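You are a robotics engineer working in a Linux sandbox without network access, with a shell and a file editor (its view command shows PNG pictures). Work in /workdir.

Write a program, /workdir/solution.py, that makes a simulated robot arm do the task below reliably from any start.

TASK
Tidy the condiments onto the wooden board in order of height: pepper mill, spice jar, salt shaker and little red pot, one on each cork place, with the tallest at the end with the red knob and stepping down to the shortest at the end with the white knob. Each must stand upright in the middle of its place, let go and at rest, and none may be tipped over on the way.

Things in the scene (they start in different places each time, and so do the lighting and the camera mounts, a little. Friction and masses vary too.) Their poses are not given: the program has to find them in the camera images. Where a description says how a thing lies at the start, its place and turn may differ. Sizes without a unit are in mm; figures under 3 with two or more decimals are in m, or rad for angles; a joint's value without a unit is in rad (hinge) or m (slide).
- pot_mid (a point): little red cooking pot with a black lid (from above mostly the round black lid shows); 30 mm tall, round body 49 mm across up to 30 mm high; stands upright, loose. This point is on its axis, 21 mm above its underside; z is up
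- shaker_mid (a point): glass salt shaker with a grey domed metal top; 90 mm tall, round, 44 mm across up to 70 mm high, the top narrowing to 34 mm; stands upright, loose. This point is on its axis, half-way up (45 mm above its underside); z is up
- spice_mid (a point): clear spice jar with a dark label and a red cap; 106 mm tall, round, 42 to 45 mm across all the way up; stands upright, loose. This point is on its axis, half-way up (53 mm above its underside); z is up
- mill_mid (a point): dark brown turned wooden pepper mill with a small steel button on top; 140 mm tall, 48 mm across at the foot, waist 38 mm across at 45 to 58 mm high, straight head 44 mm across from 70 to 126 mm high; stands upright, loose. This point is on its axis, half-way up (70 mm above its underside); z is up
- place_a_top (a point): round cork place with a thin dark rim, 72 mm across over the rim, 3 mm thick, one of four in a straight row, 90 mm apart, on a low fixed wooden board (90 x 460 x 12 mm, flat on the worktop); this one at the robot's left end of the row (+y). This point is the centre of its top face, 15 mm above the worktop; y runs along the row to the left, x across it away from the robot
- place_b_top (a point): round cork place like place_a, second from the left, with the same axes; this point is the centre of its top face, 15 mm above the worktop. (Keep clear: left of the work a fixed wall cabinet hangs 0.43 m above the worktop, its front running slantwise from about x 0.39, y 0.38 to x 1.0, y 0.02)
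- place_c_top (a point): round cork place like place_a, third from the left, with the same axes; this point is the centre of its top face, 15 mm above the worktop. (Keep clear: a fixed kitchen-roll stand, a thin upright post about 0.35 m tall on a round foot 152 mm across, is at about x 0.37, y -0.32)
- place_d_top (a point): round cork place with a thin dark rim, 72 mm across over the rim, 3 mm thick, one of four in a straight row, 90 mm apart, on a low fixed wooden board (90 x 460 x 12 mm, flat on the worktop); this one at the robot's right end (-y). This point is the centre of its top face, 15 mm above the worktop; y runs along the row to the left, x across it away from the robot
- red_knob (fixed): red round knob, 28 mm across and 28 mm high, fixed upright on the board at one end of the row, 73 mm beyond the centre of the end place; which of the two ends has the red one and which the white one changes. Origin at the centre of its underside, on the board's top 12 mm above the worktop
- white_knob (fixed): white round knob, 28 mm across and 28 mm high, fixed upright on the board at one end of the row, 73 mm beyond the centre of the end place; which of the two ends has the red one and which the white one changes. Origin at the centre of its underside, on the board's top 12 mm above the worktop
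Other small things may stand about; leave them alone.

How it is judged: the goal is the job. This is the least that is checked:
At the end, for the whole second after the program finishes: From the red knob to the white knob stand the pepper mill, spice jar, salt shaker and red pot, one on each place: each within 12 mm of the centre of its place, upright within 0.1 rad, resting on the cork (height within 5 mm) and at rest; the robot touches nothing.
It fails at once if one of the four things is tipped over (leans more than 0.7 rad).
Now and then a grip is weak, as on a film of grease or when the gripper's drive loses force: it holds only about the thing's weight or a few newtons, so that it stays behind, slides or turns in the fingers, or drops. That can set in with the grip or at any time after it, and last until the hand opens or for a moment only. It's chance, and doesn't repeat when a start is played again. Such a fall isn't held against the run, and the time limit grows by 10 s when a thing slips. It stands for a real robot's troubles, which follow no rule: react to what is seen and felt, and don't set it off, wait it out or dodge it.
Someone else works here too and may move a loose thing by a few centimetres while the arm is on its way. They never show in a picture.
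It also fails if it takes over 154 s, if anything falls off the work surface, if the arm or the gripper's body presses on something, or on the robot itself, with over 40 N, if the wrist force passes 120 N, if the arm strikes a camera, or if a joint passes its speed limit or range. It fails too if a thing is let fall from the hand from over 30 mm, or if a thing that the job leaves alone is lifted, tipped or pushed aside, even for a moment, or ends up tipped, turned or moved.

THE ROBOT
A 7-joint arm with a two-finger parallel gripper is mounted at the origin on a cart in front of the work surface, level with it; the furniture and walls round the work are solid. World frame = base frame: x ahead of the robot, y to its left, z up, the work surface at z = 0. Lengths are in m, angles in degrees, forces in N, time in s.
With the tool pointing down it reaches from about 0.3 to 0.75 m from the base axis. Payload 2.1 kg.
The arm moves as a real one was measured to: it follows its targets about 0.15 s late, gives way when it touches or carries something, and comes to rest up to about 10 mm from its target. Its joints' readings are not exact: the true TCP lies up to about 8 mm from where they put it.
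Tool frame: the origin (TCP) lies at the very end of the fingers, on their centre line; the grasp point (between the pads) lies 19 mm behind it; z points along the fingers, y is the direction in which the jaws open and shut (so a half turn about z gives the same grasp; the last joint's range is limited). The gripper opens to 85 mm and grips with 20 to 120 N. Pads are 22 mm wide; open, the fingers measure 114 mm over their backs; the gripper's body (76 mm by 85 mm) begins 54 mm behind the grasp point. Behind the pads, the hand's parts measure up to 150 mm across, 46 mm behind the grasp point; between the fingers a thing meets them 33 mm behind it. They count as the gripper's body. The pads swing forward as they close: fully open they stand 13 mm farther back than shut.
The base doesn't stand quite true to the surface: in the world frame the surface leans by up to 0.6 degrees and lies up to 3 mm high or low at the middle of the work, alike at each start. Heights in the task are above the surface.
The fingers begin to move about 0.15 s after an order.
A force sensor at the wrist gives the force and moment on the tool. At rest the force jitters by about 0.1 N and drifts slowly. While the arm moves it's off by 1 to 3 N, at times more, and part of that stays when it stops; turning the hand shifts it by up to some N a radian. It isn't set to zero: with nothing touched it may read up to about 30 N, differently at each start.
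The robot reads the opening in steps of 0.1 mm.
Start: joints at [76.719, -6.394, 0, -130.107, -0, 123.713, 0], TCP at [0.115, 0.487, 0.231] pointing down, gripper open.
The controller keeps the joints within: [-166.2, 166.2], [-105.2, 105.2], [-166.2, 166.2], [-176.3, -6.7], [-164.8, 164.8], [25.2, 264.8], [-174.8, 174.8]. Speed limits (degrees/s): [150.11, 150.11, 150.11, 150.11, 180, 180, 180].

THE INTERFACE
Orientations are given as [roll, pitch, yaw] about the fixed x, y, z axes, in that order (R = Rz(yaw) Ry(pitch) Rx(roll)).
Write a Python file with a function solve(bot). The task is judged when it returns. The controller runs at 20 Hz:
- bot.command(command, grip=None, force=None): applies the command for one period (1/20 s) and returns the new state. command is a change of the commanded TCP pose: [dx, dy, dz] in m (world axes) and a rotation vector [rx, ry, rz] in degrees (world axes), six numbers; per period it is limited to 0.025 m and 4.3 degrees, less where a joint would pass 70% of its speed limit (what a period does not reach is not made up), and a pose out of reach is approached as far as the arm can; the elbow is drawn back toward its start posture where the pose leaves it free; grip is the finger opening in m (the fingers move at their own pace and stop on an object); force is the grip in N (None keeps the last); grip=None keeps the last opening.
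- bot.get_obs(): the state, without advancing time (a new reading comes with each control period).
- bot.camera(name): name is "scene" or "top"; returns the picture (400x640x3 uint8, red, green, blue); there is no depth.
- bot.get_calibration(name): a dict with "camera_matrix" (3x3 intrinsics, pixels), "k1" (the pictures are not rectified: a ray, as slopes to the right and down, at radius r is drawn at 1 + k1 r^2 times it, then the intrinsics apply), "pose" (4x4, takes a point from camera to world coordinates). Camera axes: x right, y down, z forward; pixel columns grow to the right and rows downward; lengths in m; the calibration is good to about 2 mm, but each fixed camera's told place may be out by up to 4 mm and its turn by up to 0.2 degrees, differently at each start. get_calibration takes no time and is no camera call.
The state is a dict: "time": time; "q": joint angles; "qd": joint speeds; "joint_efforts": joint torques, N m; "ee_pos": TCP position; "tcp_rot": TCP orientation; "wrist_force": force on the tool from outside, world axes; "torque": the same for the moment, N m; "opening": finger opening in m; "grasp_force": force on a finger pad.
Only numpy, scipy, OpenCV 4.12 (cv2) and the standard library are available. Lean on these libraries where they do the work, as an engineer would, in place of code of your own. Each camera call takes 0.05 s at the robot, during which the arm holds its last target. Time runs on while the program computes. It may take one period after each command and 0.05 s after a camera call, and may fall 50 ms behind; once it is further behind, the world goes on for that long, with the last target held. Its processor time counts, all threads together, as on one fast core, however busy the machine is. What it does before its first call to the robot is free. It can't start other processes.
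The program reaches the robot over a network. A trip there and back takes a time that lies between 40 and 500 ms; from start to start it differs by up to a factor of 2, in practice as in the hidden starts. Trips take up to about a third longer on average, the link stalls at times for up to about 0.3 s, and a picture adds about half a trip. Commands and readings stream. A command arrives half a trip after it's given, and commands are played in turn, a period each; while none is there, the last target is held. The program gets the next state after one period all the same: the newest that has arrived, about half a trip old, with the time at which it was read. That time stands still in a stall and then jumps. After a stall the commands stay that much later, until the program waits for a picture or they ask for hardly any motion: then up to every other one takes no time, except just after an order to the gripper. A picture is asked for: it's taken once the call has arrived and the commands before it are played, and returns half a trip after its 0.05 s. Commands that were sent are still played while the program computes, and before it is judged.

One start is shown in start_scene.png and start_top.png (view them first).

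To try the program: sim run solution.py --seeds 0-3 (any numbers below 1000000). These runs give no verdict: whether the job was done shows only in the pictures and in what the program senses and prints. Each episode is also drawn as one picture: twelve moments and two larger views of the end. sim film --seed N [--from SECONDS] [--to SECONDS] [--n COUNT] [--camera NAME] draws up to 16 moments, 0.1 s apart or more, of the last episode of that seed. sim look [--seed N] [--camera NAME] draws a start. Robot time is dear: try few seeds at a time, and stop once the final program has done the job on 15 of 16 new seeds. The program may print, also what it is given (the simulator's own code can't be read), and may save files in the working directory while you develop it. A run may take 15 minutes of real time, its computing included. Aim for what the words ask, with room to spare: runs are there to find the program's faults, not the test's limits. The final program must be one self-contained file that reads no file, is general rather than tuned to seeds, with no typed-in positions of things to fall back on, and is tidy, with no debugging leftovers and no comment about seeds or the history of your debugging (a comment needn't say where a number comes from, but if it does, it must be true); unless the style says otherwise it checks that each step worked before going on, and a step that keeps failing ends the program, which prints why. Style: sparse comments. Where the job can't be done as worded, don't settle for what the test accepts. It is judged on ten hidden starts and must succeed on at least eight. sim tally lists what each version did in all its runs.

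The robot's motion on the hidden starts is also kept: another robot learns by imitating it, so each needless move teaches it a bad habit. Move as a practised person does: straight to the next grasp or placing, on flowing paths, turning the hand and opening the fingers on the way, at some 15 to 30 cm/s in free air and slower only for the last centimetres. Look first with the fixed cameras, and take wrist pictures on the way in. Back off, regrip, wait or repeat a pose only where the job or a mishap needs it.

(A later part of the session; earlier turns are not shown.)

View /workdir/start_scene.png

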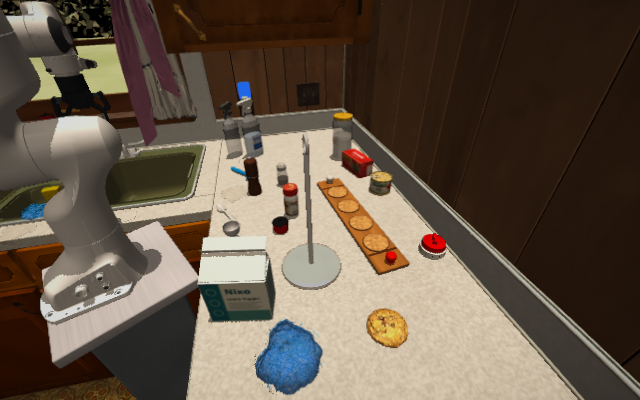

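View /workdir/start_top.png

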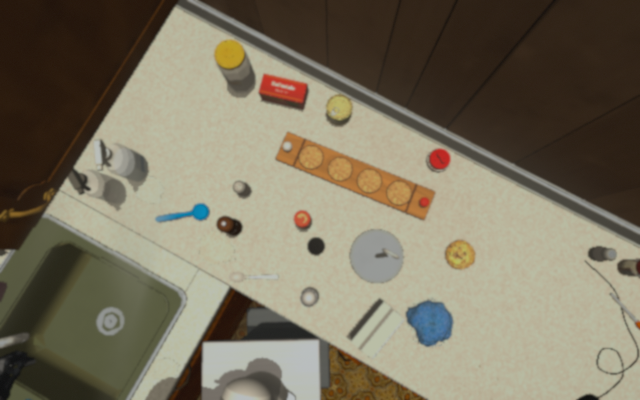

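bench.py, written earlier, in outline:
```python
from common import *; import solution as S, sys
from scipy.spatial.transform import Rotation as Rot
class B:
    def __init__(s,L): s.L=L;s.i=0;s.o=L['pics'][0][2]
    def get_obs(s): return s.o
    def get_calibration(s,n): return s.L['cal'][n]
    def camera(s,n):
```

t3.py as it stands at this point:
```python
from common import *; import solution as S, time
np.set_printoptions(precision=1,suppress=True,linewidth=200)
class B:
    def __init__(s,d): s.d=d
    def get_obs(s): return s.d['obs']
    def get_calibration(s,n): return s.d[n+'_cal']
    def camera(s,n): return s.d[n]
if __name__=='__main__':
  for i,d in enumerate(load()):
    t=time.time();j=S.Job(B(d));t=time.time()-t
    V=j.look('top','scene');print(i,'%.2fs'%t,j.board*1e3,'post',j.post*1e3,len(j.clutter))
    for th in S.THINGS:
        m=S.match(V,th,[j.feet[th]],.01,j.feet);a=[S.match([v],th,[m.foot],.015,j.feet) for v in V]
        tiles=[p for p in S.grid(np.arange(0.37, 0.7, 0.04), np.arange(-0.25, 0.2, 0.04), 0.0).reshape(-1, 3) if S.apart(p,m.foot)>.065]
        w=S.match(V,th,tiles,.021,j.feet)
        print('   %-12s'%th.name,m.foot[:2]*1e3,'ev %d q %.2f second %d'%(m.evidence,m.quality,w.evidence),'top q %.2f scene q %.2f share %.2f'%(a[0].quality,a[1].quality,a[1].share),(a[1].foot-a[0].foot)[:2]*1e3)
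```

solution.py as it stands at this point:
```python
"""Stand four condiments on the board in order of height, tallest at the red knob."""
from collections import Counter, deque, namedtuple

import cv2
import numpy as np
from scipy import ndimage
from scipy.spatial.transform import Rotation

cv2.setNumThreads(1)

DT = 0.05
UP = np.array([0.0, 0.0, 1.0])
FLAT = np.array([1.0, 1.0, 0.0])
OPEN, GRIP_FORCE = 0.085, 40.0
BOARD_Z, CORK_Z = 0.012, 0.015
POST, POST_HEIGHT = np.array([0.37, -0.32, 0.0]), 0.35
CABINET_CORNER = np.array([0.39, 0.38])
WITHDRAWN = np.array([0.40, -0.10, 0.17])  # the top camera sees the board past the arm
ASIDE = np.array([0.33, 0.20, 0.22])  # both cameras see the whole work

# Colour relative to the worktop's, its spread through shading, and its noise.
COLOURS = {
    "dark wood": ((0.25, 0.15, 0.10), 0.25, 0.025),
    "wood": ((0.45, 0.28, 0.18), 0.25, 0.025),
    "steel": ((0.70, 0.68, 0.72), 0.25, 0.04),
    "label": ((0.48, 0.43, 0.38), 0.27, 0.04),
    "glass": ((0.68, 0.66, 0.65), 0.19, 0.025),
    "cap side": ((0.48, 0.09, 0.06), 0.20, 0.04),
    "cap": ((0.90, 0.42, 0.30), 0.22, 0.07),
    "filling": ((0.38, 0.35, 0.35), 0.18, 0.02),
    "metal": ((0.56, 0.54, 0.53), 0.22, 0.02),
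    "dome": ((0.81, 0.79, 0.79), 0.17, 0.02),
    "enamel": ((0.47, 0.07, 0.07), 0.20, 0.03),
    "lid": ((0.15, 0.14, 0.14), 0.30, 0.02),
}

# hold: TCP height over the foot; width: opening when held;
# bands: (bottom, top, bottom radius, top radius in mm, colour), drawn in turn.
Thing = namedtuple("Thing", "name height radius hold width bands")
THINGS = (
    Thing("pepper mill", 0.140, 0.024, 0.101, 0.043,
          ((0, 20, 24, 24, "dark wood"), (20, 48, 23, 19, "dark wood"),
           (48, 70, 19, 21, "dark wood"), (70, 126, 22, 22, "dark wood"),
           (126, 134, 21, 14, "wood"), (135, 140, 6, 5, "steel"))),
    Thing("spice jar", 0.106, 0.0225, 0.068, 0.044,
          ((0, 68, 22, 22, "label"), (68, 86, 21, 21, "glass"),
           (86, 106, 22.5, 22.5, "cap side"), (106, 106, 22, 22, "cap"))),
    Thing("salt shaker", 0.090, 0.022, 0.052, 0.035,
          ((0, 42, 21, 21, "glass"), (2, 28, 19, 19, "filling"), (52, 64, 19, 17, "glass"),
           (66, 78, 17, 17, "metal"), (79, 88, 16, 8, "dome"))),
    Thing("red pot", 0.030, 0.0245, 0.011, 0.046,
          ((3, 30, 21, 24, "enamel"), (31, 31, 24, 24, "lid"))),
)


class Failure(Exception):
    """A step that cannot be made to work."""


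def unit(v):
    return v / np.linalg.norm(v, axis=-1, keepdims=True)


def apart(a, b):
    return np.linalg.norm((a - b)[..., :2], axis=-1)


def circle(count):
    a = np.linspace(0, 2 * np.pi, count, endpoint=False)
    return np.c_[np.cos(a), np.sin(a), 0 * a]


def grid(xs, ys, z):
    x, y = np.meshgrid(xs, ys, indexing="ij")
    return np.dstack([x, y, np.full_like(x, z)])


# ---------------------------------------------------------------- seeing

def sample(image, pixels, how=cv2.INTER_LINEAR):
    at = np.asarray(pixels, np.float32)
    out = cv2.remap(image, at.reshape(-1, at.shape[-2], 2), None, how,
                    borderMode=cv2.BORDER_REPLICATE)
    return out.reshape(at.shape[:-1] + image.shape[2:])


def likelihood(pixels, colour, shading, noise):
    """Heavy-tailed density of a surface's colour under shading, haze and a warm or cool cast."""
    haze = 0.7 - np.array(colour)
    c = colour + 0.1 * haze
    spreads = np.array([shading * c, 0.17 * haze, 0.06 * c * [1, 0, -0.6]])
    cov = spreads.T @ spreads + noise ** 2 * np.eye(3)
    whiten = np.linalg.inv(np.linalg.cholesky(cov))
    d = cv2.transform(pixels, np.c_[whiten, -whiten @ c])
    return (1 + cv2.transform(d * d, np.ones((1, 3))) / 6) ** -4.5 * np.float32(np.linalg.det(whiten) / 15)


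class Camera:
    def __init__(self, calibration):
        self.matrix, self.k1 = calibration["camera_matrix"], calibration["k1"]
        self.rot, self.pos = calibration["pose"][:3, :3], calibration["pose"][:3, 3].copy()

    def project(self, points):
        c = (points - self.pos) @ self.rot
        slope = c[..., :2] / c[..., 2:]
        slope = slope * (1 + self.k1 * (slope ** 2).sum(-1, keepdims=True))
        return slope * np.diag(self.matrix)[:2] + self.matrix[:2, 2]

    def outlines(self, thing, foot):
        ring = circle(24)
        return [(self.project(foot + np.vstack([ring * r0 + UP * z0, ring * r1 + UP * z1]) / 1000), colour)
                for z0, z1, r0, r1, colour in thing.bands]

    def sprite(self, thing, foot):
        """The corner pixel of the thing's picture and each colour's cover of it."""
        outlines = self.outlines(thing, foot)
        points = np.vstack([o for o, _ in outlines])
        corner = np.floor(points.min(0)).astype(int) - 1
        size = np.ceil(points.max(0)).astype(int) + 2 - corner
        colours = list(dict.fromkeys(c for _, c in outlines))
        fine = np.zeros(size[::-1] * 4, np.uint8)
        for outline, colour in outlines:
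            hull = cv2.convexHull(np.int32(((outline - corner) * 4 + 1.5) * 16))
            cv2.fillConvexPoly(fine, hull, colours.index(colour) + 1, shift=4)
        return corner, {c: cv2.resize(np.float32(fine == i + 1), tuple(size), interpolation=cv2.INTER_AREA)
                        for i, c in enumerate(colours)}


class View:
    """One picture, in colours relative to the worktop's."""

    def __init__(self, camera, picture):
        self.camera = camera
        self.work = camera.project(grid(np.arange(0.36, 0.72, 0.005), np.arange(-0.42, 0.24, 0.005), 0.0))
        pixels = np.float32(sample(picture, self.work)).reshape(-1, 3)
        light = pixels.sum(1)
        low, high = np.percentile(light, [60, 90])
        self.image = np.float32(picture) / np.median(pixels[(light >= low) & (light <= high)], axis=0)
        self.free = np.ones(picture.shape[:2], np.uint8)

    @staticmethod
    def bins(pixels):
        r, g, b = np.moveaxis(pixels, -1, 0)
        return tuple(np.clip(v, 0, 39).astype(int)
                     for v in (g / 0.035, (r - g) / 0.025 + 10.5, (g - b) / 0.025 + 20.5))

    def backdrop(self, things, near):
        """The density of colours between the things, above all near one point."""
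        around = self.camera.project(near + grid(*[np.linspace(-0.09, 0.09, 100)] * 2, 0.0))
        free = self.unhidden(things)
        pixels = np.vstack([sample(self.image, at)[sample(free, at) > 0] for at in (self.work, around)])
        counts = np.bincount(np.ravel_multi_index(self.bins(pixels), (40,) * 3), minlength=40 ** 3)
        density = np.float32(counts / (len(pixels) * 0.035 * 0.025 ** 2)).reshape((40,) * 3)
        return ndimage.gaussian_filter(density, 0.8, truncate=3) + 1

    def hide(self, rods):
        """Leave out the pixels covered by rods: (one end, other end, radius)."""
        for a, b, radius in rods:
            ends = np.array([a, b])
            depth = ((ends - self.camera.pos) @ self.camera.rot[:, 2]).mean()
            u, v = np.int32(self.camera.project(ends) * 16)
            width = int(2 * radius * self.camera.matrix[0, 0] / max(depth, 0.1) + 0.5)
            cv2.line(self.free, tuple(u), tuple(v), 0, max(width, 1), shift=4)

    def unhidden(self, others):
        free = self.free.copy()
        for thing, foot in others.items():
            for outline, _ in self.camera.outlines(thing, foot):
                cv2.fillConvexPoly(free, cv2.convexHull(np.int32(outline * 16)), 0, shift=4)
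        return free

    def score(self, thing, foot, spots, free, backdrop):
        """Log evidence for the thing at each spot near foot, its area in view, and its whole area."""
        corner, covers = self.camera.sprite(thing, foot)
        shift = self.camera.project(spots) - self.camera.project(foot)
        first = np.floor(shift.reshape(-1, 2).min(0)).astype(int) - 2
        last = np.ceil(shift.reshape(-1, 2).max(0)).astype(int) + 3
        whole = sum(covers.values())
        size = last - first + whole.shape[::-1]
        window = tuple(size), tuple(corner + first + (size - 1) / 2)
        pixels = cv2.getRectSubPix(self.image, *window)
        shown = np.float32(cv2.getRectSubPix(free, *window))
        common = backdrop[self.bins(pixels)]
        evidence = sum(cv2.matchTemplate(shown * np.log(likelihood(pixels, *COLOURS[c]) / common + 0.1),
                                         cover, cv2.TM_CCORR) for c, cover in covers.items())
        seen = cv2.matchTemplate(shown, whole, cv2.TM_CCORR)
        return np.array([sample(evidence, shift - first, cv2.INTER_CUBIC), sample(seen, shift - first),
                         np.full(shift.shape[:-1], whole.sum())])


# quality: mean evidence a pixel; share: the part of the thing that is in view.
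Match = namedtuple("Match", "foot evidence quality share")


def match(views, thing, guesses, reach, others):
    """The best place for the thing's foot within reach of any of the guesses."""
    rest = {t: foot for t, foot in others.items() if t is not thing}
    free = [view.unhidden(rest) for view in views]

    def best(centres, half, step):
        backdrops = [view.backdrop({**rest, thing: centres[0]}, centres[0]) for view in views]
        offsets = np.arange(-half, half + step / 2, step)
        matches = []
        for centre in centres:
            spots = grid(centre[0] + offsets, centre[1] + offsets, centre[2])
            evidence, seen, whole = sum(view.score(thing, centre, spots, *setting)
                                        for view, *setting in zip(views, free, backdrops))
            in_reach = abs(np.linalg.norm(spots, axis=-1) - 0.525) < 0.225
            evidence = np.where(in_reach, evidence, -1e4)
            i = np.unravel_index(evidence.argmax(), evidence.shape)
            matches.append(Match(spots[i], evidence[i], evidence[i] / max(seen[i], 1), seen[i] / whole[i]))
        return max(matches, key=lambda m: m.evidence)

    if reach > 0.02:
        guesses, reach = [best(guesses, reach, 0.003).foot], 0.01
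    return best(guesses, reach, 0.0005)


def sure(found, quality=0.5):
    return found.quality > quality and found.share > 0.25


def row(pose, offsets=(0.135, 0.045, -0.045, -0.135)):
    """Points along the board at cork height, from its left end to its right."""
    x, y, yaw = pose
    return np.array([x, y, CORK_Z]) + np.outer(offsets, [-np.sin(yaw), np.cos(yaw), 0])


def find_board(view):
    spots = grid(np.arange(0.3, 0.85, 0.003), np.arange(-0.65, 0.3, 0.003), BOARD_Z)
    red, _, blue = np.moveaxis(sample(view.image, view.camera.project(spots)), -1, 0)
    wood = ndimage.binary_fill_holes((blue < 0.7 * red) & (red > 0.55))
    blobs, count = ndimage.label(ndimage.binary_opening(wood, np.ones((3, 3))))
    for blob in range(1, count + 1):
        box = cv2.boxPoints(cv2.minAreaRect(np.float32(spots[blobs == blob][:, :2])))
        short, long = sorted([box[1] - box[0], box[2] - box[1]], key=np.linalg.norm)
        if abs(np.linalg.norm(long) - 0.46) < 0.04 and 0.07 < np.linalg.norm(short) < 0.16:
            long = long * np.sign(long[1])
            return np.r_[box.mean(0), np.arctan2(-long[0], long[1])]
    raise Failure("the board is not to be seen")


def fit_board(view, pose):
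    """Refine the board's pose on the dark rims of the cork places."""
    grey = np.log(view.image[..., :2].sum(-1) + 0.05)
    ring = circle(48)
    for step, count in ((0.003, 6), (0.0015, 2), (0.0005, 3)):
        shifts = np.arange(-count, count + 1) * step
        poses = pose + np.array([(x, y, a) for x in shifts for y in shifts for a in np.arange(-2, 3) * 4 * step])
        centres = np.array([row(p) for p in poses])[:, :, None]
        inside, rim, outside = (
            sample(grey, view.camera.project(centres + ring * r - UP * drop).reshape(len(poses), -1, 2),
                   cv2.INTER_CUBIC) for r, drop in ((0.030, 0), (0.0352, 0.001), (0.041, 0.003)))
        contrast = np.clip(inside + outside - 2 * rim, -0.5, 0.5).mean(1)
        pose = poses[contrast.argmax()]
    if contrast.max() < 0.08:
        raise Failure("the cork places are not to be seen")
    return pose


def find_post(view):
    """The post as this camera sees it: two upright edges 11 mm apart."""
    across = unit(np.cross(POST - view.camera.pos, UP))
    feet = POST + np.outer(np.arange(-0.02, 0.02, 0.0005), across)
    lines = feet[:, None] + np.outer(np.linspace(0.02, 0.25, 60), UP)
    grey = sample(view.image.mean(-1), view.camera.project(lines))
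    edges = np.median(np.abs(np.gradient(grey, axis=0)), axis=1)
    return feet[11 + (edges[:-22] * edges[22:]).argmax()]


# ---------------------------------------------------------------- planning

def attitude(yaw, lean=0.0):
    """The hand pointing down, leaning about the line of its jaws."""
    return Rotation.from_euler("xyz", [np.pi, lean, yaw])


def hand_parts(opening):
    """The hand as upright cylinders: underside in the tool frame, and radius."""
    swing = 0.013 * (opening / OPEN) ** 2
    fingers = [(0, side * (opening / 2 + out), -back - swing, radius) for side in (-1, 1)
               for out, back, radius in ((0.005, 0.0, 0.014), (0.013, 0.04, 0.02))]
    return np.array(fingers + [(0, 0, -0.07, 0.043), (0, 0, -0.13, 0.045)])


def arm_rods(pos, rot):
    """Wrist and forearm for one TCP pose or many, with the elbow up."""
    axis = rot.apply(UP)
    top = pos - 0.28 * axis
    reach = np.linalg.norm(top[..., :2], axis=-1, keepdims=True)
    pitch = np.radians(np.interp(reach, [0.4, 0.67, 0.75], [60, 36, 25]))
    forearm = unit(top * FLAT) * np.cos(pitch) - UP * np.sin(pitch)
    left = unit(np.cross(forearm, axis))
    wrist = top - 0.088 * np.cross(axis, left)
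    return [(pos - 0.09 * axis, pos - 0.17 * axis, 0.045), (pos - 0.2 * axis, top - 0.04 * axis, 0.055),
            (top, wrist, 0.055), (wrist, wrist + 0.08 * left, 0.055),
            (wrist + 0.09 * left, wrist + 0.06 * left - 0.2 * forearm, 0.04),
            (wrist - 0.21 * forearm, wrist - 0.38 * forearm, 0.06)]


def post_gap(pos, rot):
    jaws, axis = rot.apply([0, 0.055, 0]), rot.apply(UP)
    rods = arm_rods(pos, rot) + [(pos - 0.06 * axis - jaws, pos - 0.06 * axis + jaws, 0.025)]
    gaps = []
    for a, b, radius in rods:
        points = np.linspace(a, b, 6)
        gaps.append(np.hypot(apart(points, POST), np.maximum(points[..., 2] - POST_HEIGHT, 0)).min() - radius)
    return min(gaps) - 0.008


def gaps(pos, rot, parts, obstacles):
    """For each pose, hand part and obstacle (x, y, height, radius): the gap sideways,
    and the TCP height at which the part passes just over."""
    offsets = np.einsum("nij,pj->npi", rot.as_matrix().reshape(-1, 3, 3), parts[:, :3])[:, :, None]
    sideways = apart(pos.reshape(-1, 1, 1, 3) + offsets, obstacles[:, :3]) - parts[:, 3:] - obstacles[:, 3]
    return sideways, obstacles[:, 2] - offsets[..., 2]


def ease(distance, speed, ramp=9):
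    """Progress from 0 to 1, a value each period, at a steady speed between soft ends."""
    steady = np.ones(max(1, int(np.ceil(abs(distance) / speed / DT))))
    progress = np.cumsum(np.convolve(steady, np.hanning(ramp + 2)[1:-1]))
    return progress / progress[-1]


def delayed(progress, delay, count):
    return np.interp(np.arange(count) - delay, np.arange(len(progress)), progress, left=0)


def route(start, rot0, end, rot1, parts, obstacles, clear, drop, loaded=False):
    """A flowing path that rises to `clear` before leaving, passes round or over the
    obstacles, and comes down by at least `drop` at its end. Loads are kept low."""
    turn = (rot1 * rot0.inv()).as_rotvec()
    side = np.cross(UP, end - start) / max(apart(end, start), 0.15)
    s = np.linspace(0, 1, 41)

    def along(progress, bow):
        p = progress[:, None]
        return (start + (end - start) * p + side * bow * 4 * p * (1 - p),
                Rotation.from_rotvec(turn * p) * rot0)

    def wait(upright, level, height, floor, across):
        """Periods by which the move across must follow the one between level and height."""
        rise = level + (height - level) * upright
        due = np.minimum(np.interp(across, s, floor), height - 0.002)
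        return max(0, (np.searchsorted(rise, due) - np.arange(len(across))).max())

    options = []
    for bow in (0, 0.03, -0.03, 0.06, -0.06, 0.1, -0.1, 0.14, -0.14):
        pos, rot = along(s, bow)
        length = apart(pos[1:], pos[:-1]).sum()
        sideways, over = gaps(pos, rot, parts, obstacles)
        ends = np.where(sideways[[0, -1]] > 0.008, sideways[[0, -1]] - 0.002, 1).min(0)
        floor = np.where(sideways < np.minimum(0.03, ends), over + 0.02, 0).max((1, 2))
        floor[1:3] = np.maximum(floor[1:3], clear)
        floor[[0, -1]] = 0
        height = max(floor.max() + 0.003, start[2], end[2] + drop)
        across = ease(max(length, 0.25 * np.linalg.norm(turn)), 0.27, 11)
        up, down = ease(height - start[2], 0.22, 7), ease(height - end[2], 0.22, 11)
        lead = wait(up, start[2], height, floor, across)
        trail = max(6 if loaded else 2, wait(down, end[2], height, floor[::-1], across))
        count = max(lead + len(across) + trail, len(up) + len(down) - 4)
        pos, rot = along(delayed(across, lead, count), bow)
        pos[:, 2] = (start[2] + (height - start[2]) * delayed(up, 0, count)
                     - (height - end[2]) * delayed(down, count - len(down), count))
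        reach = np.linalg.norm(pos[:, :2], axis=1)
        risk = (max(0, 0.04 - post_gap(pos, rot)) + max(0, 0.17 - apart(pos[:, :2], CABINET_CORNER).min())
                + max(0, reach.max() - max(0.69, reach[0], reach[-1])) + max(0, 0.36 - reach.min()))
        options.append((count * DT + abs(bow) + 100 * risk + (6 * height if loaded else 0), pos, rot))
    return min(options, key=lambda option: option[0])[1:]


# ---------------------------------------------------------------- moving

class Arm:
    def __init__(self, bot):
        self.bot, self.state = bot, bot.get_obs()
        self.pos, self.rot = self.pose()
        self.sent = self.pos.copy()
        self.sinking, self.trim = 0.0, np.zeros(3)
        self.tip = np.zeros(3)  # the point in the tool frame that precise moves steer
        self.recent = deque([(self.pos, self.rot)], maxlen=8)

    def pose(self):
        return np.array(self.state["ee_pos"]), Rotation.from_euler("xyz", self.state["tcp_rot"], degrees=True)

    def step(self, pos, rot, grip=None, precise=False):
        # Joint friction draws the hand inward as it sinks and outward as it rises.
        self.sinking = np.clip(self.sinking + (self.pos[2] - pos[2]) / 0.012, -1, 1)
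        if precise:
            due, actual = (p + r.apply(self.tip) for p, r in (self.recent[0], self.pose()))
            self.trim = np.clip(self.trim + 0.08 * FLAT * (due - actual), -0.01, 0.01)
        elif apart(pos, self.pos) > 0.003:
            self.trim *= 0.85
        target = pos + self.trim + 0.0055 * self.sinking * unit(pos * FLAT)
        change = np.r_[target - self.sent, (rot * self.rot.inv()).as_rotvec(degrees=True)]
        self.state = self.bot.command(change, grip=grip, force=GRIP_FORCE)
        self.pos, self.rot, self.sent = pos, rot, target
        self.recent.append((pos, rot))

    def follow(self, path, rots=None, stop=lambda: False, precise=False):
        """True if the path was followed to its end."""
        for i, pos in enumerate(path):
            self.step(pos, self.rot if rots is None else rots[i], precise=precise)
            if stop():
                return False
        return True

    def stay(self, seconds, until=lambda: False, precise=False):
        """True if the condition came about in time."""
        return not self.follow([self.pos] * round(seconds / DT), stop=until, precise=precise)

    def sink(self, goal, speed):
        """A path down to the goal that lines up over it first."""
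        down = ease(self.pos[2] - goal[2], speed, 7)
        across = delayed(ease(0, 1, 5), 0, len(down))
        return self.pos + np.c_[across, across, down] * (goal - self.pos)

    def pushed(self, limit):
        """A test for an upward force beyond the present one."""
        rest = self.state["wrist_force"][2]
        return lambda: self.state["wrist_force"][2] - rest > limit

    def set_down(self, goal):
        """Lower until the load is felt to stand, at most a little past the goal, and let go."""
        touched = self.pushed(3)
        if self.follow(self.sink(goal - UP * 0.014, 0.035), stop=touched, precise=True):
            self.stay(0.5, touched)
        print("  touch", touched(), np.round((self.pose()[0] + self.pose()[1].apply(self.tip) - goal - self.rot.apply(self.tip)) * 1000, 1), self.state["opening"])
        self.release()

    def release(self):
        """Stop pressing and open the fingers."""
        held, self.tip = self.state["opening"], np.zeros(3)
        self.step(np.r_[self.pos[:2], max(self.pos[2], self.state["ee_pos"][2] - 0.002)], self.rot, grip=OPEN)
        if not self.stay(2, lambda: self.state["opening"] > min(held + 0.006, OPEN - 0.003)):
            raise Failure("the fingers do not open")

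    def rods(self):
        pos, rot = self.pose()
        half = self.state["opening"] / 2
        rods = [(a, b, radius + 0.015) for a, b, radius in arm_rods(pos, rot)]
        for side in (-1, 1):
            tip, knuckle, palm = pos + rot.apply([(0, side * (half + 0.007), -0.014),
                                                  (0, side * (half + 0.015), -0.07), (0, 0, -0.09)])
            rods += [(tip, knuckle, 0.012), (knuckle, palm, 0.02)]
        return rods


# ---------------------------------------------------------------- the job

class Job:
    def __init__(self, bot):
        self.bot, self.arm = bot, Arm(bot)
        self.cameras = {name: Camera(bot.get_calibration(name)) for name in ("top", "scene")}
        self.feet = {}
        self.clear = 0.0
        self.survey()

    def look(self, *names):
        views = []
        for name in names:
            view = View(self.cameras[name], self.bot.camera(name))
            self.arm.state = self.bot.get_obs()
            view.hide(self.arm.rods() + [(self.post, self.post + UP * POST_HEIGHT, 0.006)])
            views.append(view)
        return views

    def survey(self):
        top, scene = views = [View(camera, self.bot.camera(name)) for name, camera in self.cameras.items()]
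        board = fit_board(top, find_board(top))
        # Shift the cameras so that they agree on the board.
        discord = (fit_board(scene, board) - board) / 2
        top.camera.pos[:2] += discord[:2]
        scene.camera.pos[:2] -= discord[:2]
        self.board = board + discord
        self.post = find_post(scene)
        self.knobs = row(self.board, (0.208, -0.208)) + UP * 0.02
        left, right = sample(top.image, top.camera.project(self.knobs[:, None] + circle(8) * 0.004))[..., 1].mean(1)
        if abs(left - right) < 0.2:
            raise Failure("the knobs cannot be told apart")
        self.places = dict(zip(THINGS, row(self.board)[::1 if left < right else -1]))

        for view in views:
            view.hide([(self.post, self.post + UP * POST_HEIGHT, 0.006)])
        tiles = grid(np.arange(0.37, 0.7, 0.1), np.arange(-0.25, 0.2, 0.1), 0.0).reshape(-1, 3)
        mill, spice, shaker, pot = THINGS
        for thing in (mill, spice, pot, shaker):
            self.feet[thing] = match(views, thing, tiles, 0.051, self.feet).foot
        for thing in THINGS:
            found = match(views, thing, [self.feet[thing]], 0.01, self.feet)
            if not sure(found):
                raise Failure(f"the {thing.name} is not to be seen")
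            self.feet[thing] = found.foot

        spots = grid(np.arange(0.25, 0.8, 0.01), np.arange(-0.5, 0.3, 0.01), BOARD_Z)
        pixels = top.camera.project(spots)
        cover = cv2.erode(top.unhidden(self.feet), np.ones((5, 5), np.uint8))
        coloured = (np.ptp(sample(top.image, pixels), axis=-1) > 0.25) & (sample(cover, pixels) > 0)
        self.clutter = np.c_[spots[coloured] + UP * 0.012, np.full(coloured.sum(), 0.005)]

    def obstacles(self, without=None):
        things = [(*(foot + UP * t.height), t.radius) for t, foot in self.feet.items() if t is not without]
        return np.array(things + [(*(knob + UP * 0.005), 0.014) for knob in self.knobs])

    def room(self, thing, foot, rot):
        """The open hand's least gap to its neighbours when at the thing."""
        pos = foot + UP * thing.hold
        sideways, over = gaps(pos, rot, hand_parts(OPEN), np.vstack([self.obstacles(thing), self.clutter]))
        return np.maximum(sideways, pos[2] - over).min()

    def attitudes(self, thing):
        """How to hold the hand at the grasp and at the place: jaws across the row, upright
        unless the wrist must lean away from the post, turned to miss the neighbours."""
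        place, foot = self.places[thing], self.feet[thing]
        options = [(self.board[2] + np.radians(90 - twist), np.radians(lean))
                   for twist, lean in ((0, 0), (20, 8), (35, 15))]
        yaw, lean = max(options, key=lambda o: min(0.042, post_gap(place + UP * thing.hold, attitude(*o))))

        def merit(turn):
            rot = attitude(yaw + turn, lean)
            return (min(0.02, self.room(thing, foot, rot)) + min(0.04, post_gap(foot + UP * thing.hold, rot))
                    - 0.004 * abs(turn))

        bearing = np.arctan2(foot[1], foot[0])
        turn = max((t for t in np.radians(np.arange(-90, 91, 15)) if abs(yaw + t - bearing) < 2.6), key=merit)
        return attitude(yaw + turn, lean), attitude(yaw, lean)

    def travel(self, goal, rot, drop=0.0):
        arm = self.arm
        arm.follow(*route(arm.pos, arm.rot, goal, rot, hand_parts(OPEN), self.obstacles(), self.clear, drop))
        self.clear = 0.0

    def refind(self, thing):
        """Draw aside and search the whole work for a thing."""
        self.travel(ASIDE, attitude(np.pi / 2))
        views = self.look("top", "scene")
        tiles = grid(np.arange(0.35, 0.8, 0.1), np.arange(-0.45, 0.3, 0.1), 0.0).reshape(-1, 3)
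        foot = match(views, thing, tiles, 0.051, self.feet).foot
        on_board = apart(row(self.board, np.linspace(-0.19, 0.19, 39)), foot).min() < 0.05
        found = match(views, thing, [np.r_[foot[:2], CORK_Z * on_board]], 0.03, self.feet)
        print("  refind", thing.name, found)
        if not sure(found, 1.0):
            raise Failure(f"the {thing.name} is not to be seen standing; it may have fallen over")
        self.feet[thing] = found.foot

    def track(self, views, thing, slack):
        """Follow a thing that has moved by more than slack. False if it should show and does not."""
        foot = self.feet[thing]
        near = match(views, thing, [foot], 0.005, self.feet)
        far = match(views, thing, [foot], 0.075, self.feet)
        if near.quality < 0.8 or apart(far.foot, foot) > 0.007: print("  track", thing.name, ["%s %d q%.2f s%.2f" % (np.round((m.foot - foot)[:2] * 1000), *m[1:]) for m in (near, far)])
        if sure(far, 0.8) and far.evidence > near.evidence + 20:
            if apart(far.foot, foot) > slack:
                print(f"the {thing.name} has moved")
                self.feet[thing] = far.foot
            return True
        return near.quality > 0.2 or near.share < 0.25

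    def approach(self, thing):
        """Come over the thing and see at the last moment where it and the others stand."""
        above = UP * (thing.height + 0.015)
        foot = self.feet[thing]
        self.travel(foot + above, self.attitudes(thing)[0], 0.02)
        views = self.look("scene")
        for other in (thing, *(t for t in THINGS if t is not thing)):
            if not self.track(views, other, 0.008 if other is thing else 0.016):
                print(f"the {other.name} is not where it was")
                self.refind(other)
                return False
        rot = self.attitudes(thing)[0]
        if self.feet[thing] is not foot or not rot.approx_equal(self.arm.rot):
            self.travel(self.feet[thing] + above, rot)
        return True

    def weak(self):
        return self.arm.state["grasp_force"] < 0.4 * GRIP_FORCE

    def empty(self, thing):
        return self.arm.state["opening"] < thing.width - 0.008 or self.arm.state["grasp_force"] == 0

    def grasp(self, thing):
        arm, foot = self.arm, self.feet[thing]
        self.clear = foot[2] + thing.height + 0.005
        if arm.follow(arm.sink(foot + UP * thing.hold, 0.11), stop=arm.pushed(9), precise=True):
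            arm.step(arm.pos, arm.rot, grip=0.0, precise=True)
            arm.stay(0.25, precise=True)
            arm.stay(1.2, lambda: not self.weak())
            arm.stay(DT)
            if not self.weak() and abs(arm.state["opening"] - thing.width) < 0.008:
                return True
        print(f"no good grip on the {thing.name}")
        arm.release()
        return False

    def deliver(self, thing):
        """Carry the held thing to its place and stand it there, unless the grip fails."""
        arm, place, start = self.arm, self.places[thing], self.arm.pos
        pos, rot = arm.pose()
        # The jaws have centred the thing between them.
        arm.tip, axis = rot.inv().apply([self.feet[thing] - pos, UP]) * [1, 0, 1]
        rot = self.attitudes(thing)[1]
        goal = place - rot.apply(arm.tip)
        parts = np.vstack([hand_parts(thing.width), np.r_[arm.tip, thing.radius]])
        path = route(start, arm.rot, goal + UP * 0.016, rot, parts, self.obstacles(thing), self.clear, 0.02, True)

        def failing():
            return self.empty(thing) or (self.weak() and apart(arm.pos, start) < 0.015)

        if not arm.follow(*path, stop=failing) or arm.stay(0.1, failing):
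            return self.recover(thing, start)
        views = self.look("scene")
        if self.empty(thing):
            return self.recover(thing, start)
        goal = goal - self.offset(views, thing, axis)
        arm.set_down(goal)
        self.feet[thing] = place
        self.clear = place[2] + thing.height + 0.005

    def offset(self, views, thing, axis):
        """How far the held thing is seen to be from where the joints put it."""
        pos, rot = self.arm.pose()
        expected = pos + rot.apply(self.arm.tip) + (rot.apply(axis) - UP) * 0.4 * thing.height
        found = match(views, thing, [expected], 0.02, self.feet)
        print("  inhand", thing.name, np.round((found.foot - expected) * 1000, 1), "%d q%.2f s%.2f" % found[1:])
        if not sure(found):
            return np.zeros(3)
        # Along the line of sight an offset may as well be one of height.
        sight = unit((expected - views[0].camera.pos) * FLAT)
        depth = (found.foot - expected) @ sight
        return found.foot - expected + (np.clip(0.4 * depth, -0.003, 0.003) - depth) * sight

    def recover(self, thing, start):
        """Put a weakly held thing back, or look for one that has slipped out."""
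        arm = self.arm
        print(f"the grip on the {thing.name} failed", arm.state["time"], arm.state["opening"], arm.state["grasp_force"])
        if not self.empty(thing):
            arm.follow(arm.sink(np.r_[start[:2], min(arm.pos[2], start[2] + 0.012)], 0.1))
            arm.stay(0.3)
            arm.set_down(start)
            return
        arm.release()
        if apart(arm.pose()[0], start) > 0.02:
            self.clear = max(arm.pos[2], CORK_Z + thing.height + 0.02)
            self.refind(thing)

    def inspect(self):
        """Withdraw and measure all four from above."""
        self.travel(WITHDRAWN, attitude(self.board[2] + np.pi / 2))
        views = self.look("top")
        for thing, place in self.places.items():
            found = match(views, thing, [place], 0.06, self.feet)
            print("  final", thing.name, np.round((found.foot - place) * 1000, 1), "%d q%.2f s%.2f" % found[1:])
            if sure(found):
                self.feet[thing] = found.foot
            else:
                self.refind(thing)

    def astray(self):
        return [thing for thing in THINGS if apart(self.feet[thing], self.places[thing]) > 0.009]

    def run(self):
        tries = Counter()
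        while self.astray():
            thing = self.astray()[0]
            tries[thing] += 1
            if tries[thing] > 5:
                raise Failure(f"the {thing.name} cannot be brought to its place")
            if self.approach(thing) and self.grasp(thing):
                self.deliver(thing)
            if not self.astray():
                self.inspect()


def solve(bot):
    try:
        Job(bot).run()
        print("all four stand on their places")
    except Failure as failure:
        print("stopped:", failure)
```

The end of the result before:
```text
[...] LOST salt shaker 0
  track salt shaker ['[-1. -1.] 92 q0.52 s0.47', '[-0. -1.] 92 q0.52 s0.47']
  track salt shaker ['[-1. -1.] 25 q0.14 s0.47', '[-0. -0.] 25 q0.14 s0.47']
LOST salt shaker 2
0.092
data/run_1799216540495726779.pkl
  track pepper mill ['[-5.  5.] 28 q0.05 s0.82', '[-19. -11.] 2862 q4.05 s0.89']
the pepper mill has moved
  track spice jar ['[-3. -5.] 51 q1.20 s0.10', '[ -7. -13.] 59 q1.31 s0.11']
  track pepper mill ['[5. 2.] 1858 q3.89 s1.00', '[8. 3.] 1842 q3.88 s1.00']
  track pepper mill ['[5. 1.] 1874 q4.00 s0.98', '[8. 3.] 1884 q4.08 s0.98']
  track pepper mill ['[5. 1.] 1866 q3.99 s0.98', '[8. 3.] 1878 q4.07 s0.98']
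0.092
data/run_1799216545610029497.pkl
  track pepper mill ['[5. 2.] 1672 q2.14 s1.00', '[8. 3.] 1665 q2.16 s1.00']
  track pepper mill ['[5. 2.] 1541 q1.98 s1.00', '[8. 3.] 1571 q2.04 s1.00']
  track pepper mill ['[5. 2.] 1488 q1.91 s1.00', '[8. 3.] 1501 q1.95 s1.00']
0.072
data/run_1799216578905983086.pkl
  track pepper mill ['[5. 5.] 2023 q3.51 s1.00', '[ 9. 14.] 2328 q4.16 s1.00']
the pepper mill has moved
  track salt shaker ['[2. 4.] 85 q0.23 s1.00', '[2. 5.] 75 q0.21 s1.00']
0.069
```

```bash
cd /workdir; cat > a8.py <<'E'
from bench import *
ims=[];C=[]
for f in sorted(glob.glob('data/run_*')):
    L=pickle.load(open(f,'rb'));b=B(L);j=S.Job(b);P=L['pics']
    ih=[i for i,p in enumerate(P) if p[0]=='scene' and p[2]['opening']<.06][:4]
    for k in(0,1): j.feet[S.THINGS[k]]=j.places[S.THINGS[k]]
    b.i=ih[2]-1;V=j.look('scene');v=V[0];t=S.THINGS[2];u,w=v.camera.project(j.feet[t]+S.UP*.045).astype(int)
    ims.append(cv2.resize((v.image[w-35:w+35,u-35:u+35,::-1]*220).clip(0,255).astype(np.uint8),None,fx=5,fy=5,interpolation=cv2.INTER_NEAREST))
cv2.imwrite('pics/z.png',np.vstack([np.hstack(ims[i:i+4]) for i in range(0,12,4)]))
E
python3 a8.py
```

View /workdir/pics/z.png

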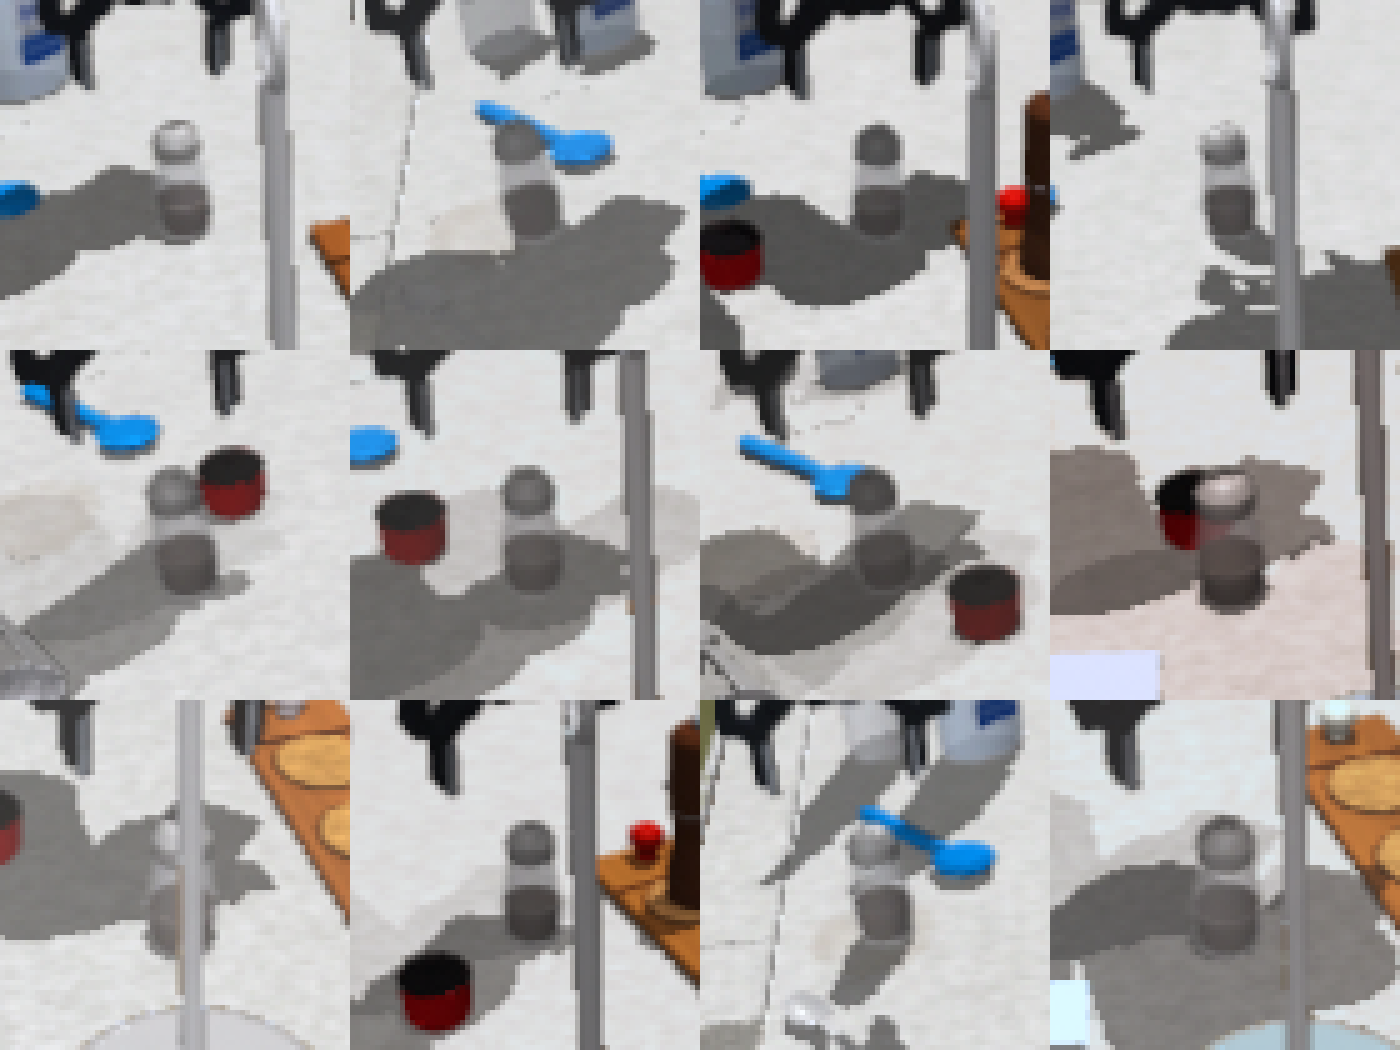

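```bash
cd /workdir; python3 - <<'E'
s=open('solution.py').read()
s=s.replace('"metal": ((0.56, 0.54, 0.53), 0.22, 0.02)','"metal": ((0.48, 0.47, 0.46), 0.25, 0.015)').replace('"dome": ((0.81, 0.79, 0.79), 0.17, 0.02)','"dome": ((0.68, 0.67, 0.67), 0.28, 0.015)').replace('"filling": ((0.38, 0.35, 0.35), 0.18, 0.02)','"filling": ((0.36, 0.33, 0.33), 0.16, 0.015)').replace('"glass": ((0.68, 0.66, 0.65), 0.19, 0.025)','"glass": ((0.62, 0.61, 0.60), 0.22, 0.02)')
s=s.replace('"cap": ((0.90, 0.42, 0.30), 0.22, 0.07)','"cap": ((0.80, 0.36, 0.26), 0.30, 0.07)').replace('"label": ((0.48, 0.43, 0.38), 0.27, 0.04)','"label": ((0.45, 0.41, 0.36), 0.30, 0.03)')
open('solution.py','w').write(s)
E
cat > t6.py <<'E'
from bench import *
rng=np.random.default_rng(0);R={t:[] for t in S.THINGS}
for f in sorted(glob.glob('data/run_*')):
    L=pickle.load(open(f,'rb'));b=B(L);j=S.Job(b);P=L['pics']
    ih=[i for i,p in enumerate(P) if p[0]=='scene' and p[2]['opening']<.06][:4]
    for t,i in zip(S.THINGS,ih):
        b.i=i-1
        if P[i-1][0]=='scene':
          V=j.look('scene');m=S.match(V,t,[j.feet[t]],.04,j.feet);true=m.foot if t is S.THINGS[0] else j.feet[t]
          e=[];nq=[];fq=[]
          for a in np.arange(8)*np.pi/4:
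            old=true+np.array([np.cos(a),np.sin(a),0])*rng.uniform(.016,.045)
            ft={**j.feet,t:old};far=S.match(V,t,[old],.06,ft);near=S.match(V,t,[old],.005,ft)
            e.append(S.apart(far.foot,true)*1e3);nq.append(far.evidence-near.evidence);fq.append(far.quality)
          # best rival with the true thing masked out
          ghost=t._replace(name='g');riv=S.match(V,t,[true],.06,{**j.feet,ghost:true})
          R[t].append((max(e),min(fq),min(nq),m.evidence,riv.evidence,riv.quality,riv.share))
        j.feet[t]=j.places[t]
for t in R:
    print(t.name)
    for n,c in zip('maxerr minq mingain ev rival rivq rivshare'.split(),np.array(R[t]).T): print('  %-8s'%n,c[-28:])
E
python3 t6.py;python3 bench.py | grep -E "^[a-z]|err|q "; python3 t3.py > o.txt;  grep -v post o.txt | sort -s -k1,2 | cut -c1-110 | grep -E "shaker" 
```

```text
pepper mill
  maxerr   [  1.  109.7 123.2   1.3   0.7  36.9  30.8   1.6   1.4   0.6   0.8   1.1]
  minq     [ 4.  -2.2 -1.7  4.   4.3 -1.6 -1.2  4.   4.3  3.2  4.4  4.1]
  mingain  [1582.6   -6.3  139.2  840.5 2002.6  458.4   -4.8  181.9  554.8 2146.7  368.5 2239.6]
  ev       [2167.8 2099.7 2599.8 2032.3 2638.6 1763.1 1775.7 1808.3 1834.8 2853.  2274.  2365.1]
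  rival    [-1.1 -0.1  1.7  0.8 -1.9  0.3 -1.8  4.5 -0.1 -2.1  3.  -1. ]
  rivq     [-0.4 -0.   0.4  0.3 -1.9  0.1 -1.5  1.6 -0.1 -0.7  2.7 -1. ]
  rivshare [0. 0. 0. 0. 0. 0. 0. 0. 0. 0. 0. 0.]
spice jar
  maxerr   [1.8 1.2 1.4 1.2 2.9 1.4 1.2 1.7 3.9 3.9 2.1 2.6]
  minq     [1.7 1.3 1.9 1.9 1.9 1.9 1.1 1.7 1.3 1.7 1.6 1.6]
  mingain  [275.5 665.9 910.2 444.4 575.1 600.  181.1 335.  147.4 293.4 330.5 150.8]
  ev       [ 973.2  824.6  830.   824.4  802.6 1127.1  429.4  754.6  576.   721.7  769.   585.8]
  rival    [-0.3 -0.6 -1.3 -0.4 -2.2  0.2  1.4  0.6 -0.3  0.   7.  -0.2]
  rivq     [-0.1 -0.1 -0.7 -0.1 -1.5  0.   0.2  0.1 -0.1  0.   1.1 -0.1]
  rivshare [0. 0. 0. 0. 0. 0. 0. 0. 0. 0. 0. 0.]
salt shaker
  maxerr   [2.5 7.9 4.1 5.8 4.4 4.8 4.3 0.9 0.9 4.3 2.4 4.8]
  minq     [1.2 1.2 0.3 1.4 3.  1.8 0.3 3.2 0.2 1.9 2.1 0.6]
  mingain  [119.5 143.3 134.   21.6 378.  184.5  62.9 697.3  68.9 222.1 405.4 144.7]
  ev       [315.6 346.1  81.8 336.1 931.7 545.5  94.8 880.3  37.8 519.3 590.8 227.5]
  rival    [ 1.5 -0.8 -0.1  0.9  2.2  1.1  0.1 -0.1  1.3  2.1 19.2 -0.1]
  rivq     [ 0.4 -0.3 -0.   0.2  0.4  0.2  0.  -0.   0.2  0.5  0.4 -0. ]
  rivshare [0.  0.  0.  0.  0.  0.  0.  0.  0.  0.  0.2 0. ]
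red pot
  maxerr   [0.7 4.7 1.5 0.9 2.7 1.5 1.2 1.2 2.7 2.5 2.6 1.2]
  minq     [3.4 4.4 3.7 3.4 4.9 4.8 3.2 3.2 3.5 3.1 3.2 4.7]
  mingain  [353.5 311.  500.5 849.9 536.3 622.1 409.6 566.4 818.5 571.6 260.6 509.6]
  ev       [368.6 526.2 582.3 843.8 762.1 799.4 598.  657.  710.6 609.8 531.3 769.3]
  rival    [ 0.6  2.1  3.2 -0.7 -0.3  0.2 -0.2  5.1  4.5 -1.3  0.1  0.9]
  rivq     [ 0.2  1.3  0.7 -0.3 -0.3  0.1 -0.1  1.3  0.4 -0.3  0.1  0.3]
  rivshare [0.  0.  0.  0.  0.  0.  0.  0.  0.1 0.  0.  0. ]
pepper mill
   err lat     m -4.7 sd 2.1 [-6.6 -4.2 -4.4 -4.9 -1.9  0.2 -7.4 -4.7 -5.9 -3.9 -6.1 -7. ]
   err along   m  0.1 sd 3.4 [ 0.2 -0.6 -3.4  0.8 -2.   5.9  7.5 -1.9  0.2 -5.1 -1.   0.7]
   q inhand    m  2.1 sd 0.8 [1.3 2.1 2.6 3.3 2.2 1.2 1.  1.4 3.  3.7 1.6 2.1]
   q final     m  3.0 sd 0.5 [2.9 2.9 3.8 2.9 2.1 3.6 2.5 2.8 2.8 3.5 2.4 3.4]
   q hover     m  4.1 sd 0.2 [4.1 4.1 4.1 4.1 4.3 4.  3.5 4.  4.4 4.  4.4 4.2]
spice jar
   err lat     m -2.2 sd 0.8 [-2.3 -3.  -2.2 -3.  -3.9 -1.5 -0.8 -1.2 -1.3 -2.2 -2.5 -2. ]
   err along   m -4.3 sd 2.5 [-6.3 -7.9 -4.7 -2.3 -5.5 -3.5 -3.4 -7.3 -1.9 -6.4 -4.2  1.1]
   q inhand    m  1.2 sd 0.4 [1.1 1.6 1.  1.6 1.7 0.9 0.4 1.3 1.  1.5 1.2 0.9]
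   q final     m  2.1 sd 0.3 [2.2 2.3 2.3 2.4 1.4 1.9 2.4 1.6 2.  2.1 2.2 1.8]
   q hover     m  1.7 sd 0.3 [1.8 1.4 1.9 2.  2.  2.1 1.2 1.7 1.4 1.7 1.7 1.7]
salt shaker
   err lat     m -3.8 sd 1.7 [-1.8 -1.2 -4.5 -6.4 -3.9 -6.1 -1.8 -4.2 -1.7 -4.8 -4.2 -4.9]
   err along   m  0.7 sd 3.3 [ 3.1  0.4  3.   9.1 -0.7  2.4 -2.5 -1.5 -2.4  1.7 -3.2 -1. ]
   q inhand    m  2.0 sd 0.7 [1.9 2.6 1.2 3.  3.2 2.1 1.4 1.5 1.2 2.8 1.7 1.4]
   q final     m  2.1 sd 0.4 [2.1 2.6 2.2 1.6 2.3 2.  2.6 1.8 2.6 2.6 2.1 1.3]
   q hover     m  1.5 sd 1.0 [1.3 1.3 0.3 1.4 3.  1.8 0.3 3.3 0.2 1.9 2.1 0.6]
red pot
   err lat     m -2.2 sd 1.7 [-0.4 -3.1 -3.  -6.8 -1.2 -2.7 -0.1 -0.3 -2.7 -1.5 -1.6 -2.6]
   err along   m -5.1 sd 2.3 [-8.7 -1.7 -5.6 -7.3 -3.8 -1.9 -4.6 -9.4 -5.3 -3.8 -4.7 -3.9]
   q inhand    m  3.0 sd 0.8 [2.4 4.5 3.  2.5 4.1 2.4 2.7 2.3 3.6 3.3 1.7 3.3]
   q final     m  4.1 sd 0.3 [4.1 4.5 4.2 4.4 3.6 4.  4.4 3.8 4.  4.3 4.4 4. ]
   q hover     m  3.9 sd 0.7 [3.4 4.6 3.8 3.5 4.9 4.8 3.3 3.2 3.7 3.2 3.2 4.8]
   salt shaker  [584.  53.] ev 1258 q 2.48 second 121 top q 2.54 scene q 2.44 share 1.00 [ 0.5 -1.5]
   salt shaker  [605.5  29. ] ev 1049 q 2.17 second 12 top q 2.20 scene q 2.21 share 1.00 [1.5 5. ]
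   salt shaker  [427.   96.5] ev 1465 q 2.75 second 178 top q 2.55 scene q 2.99 share 1.00 [0.5 5. ]
   salt shaker  [577.5  48. ] ev 1477 q 3.37 second 6 top q 3.31 scene q 3.48 share 0.79 [-1.  -0.5]
   salt shaker  [494. -59.] ev 1433 q 3.12 second 69 top q 2.80 scene q 3.54 share 0.77 [-2.5  0.5]
   salt shaker  [435.5 -20.5] ev 1645 q 3.07 second 21 top q 2.17 scene q 3.73 share 0.98 [2.  0.5]
   salt shaker  [ 419.5 -137. ] ev 1680 q 3.58 second 34 top q 2.52 scene q 4.42 share 0.71 [-3. -3.]
   salt shaker  [454.5  31. ] ev 1900 q 3.55 second 14 top q 3.10 scene q 3.88 share 1.00 [ 0. -2.]
   salt shaker  [ 445.  -184.5] ev 1646 q 2.91 second 30 top q 1.80 scene q 3.57 share 1.00 [-2.5  1. ]
   salt shaker  [ 464. -210.] ev 781 q 2.09 second 16 top q 2.18 scene q 2.02 share 0.47 [-2. -2.]
   salt shaker  [580.5 -29. ] ev 1569 q 3.09 second 75 top q 2.82 scene q 3.38 share 1.00 [0.5 3. ]
   salt shaker  [408.5 122.5] ev 1146 q 2.10 second 667 top q 2.26 scene q 2.03 share 1.00 [ 1.5 -3. ]
   salt shaker  [ 495.5 -106. ] ev 1244 q 2.80 second 52 top q 2.54 scene q 3.19 share 0.72 [-2.  -3.5]
   salt shaker  [424.5   2.5] ev 1810 q 3.29 second 28 top q 2.36 scene q 3.93 share 1.00 [-1.  0.]
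   salt shaker  [ 427.5 -178. ] ev 1111 q 1.97 second 123 top q 1.19 scene q 2.42 share 0.91 [-8. -5.]
   salt shaker  [427.5 109.5] ev 1800 q 3.26 second 196 top q 3.01 scene q 3.61 share 1.00 [2.5 1. ]
   salt shaker  [ 453. -157.] ev 1359 q 2.41 second 50 top q 1.78 scene q 2.72 share 1.00 [0.5 0.5]
   salt shaker  [ 408.5 -160. ] ev 1807 q 3.30 second 23 top q 2.44 scene q 3.79 share 0.98 [ 1. -2.]
   salt shaker  [429.  96.] ev 1610 q 3.05 second 100 top q 2.97 scene q 3.14 share 1.00 [-1.  0.]
   salt shaker  [548. -42.] ev 1561 q 3.15 second 7 top q 2.81 scene q 3.46 share 0.98 [-0.5 -2. ]
```

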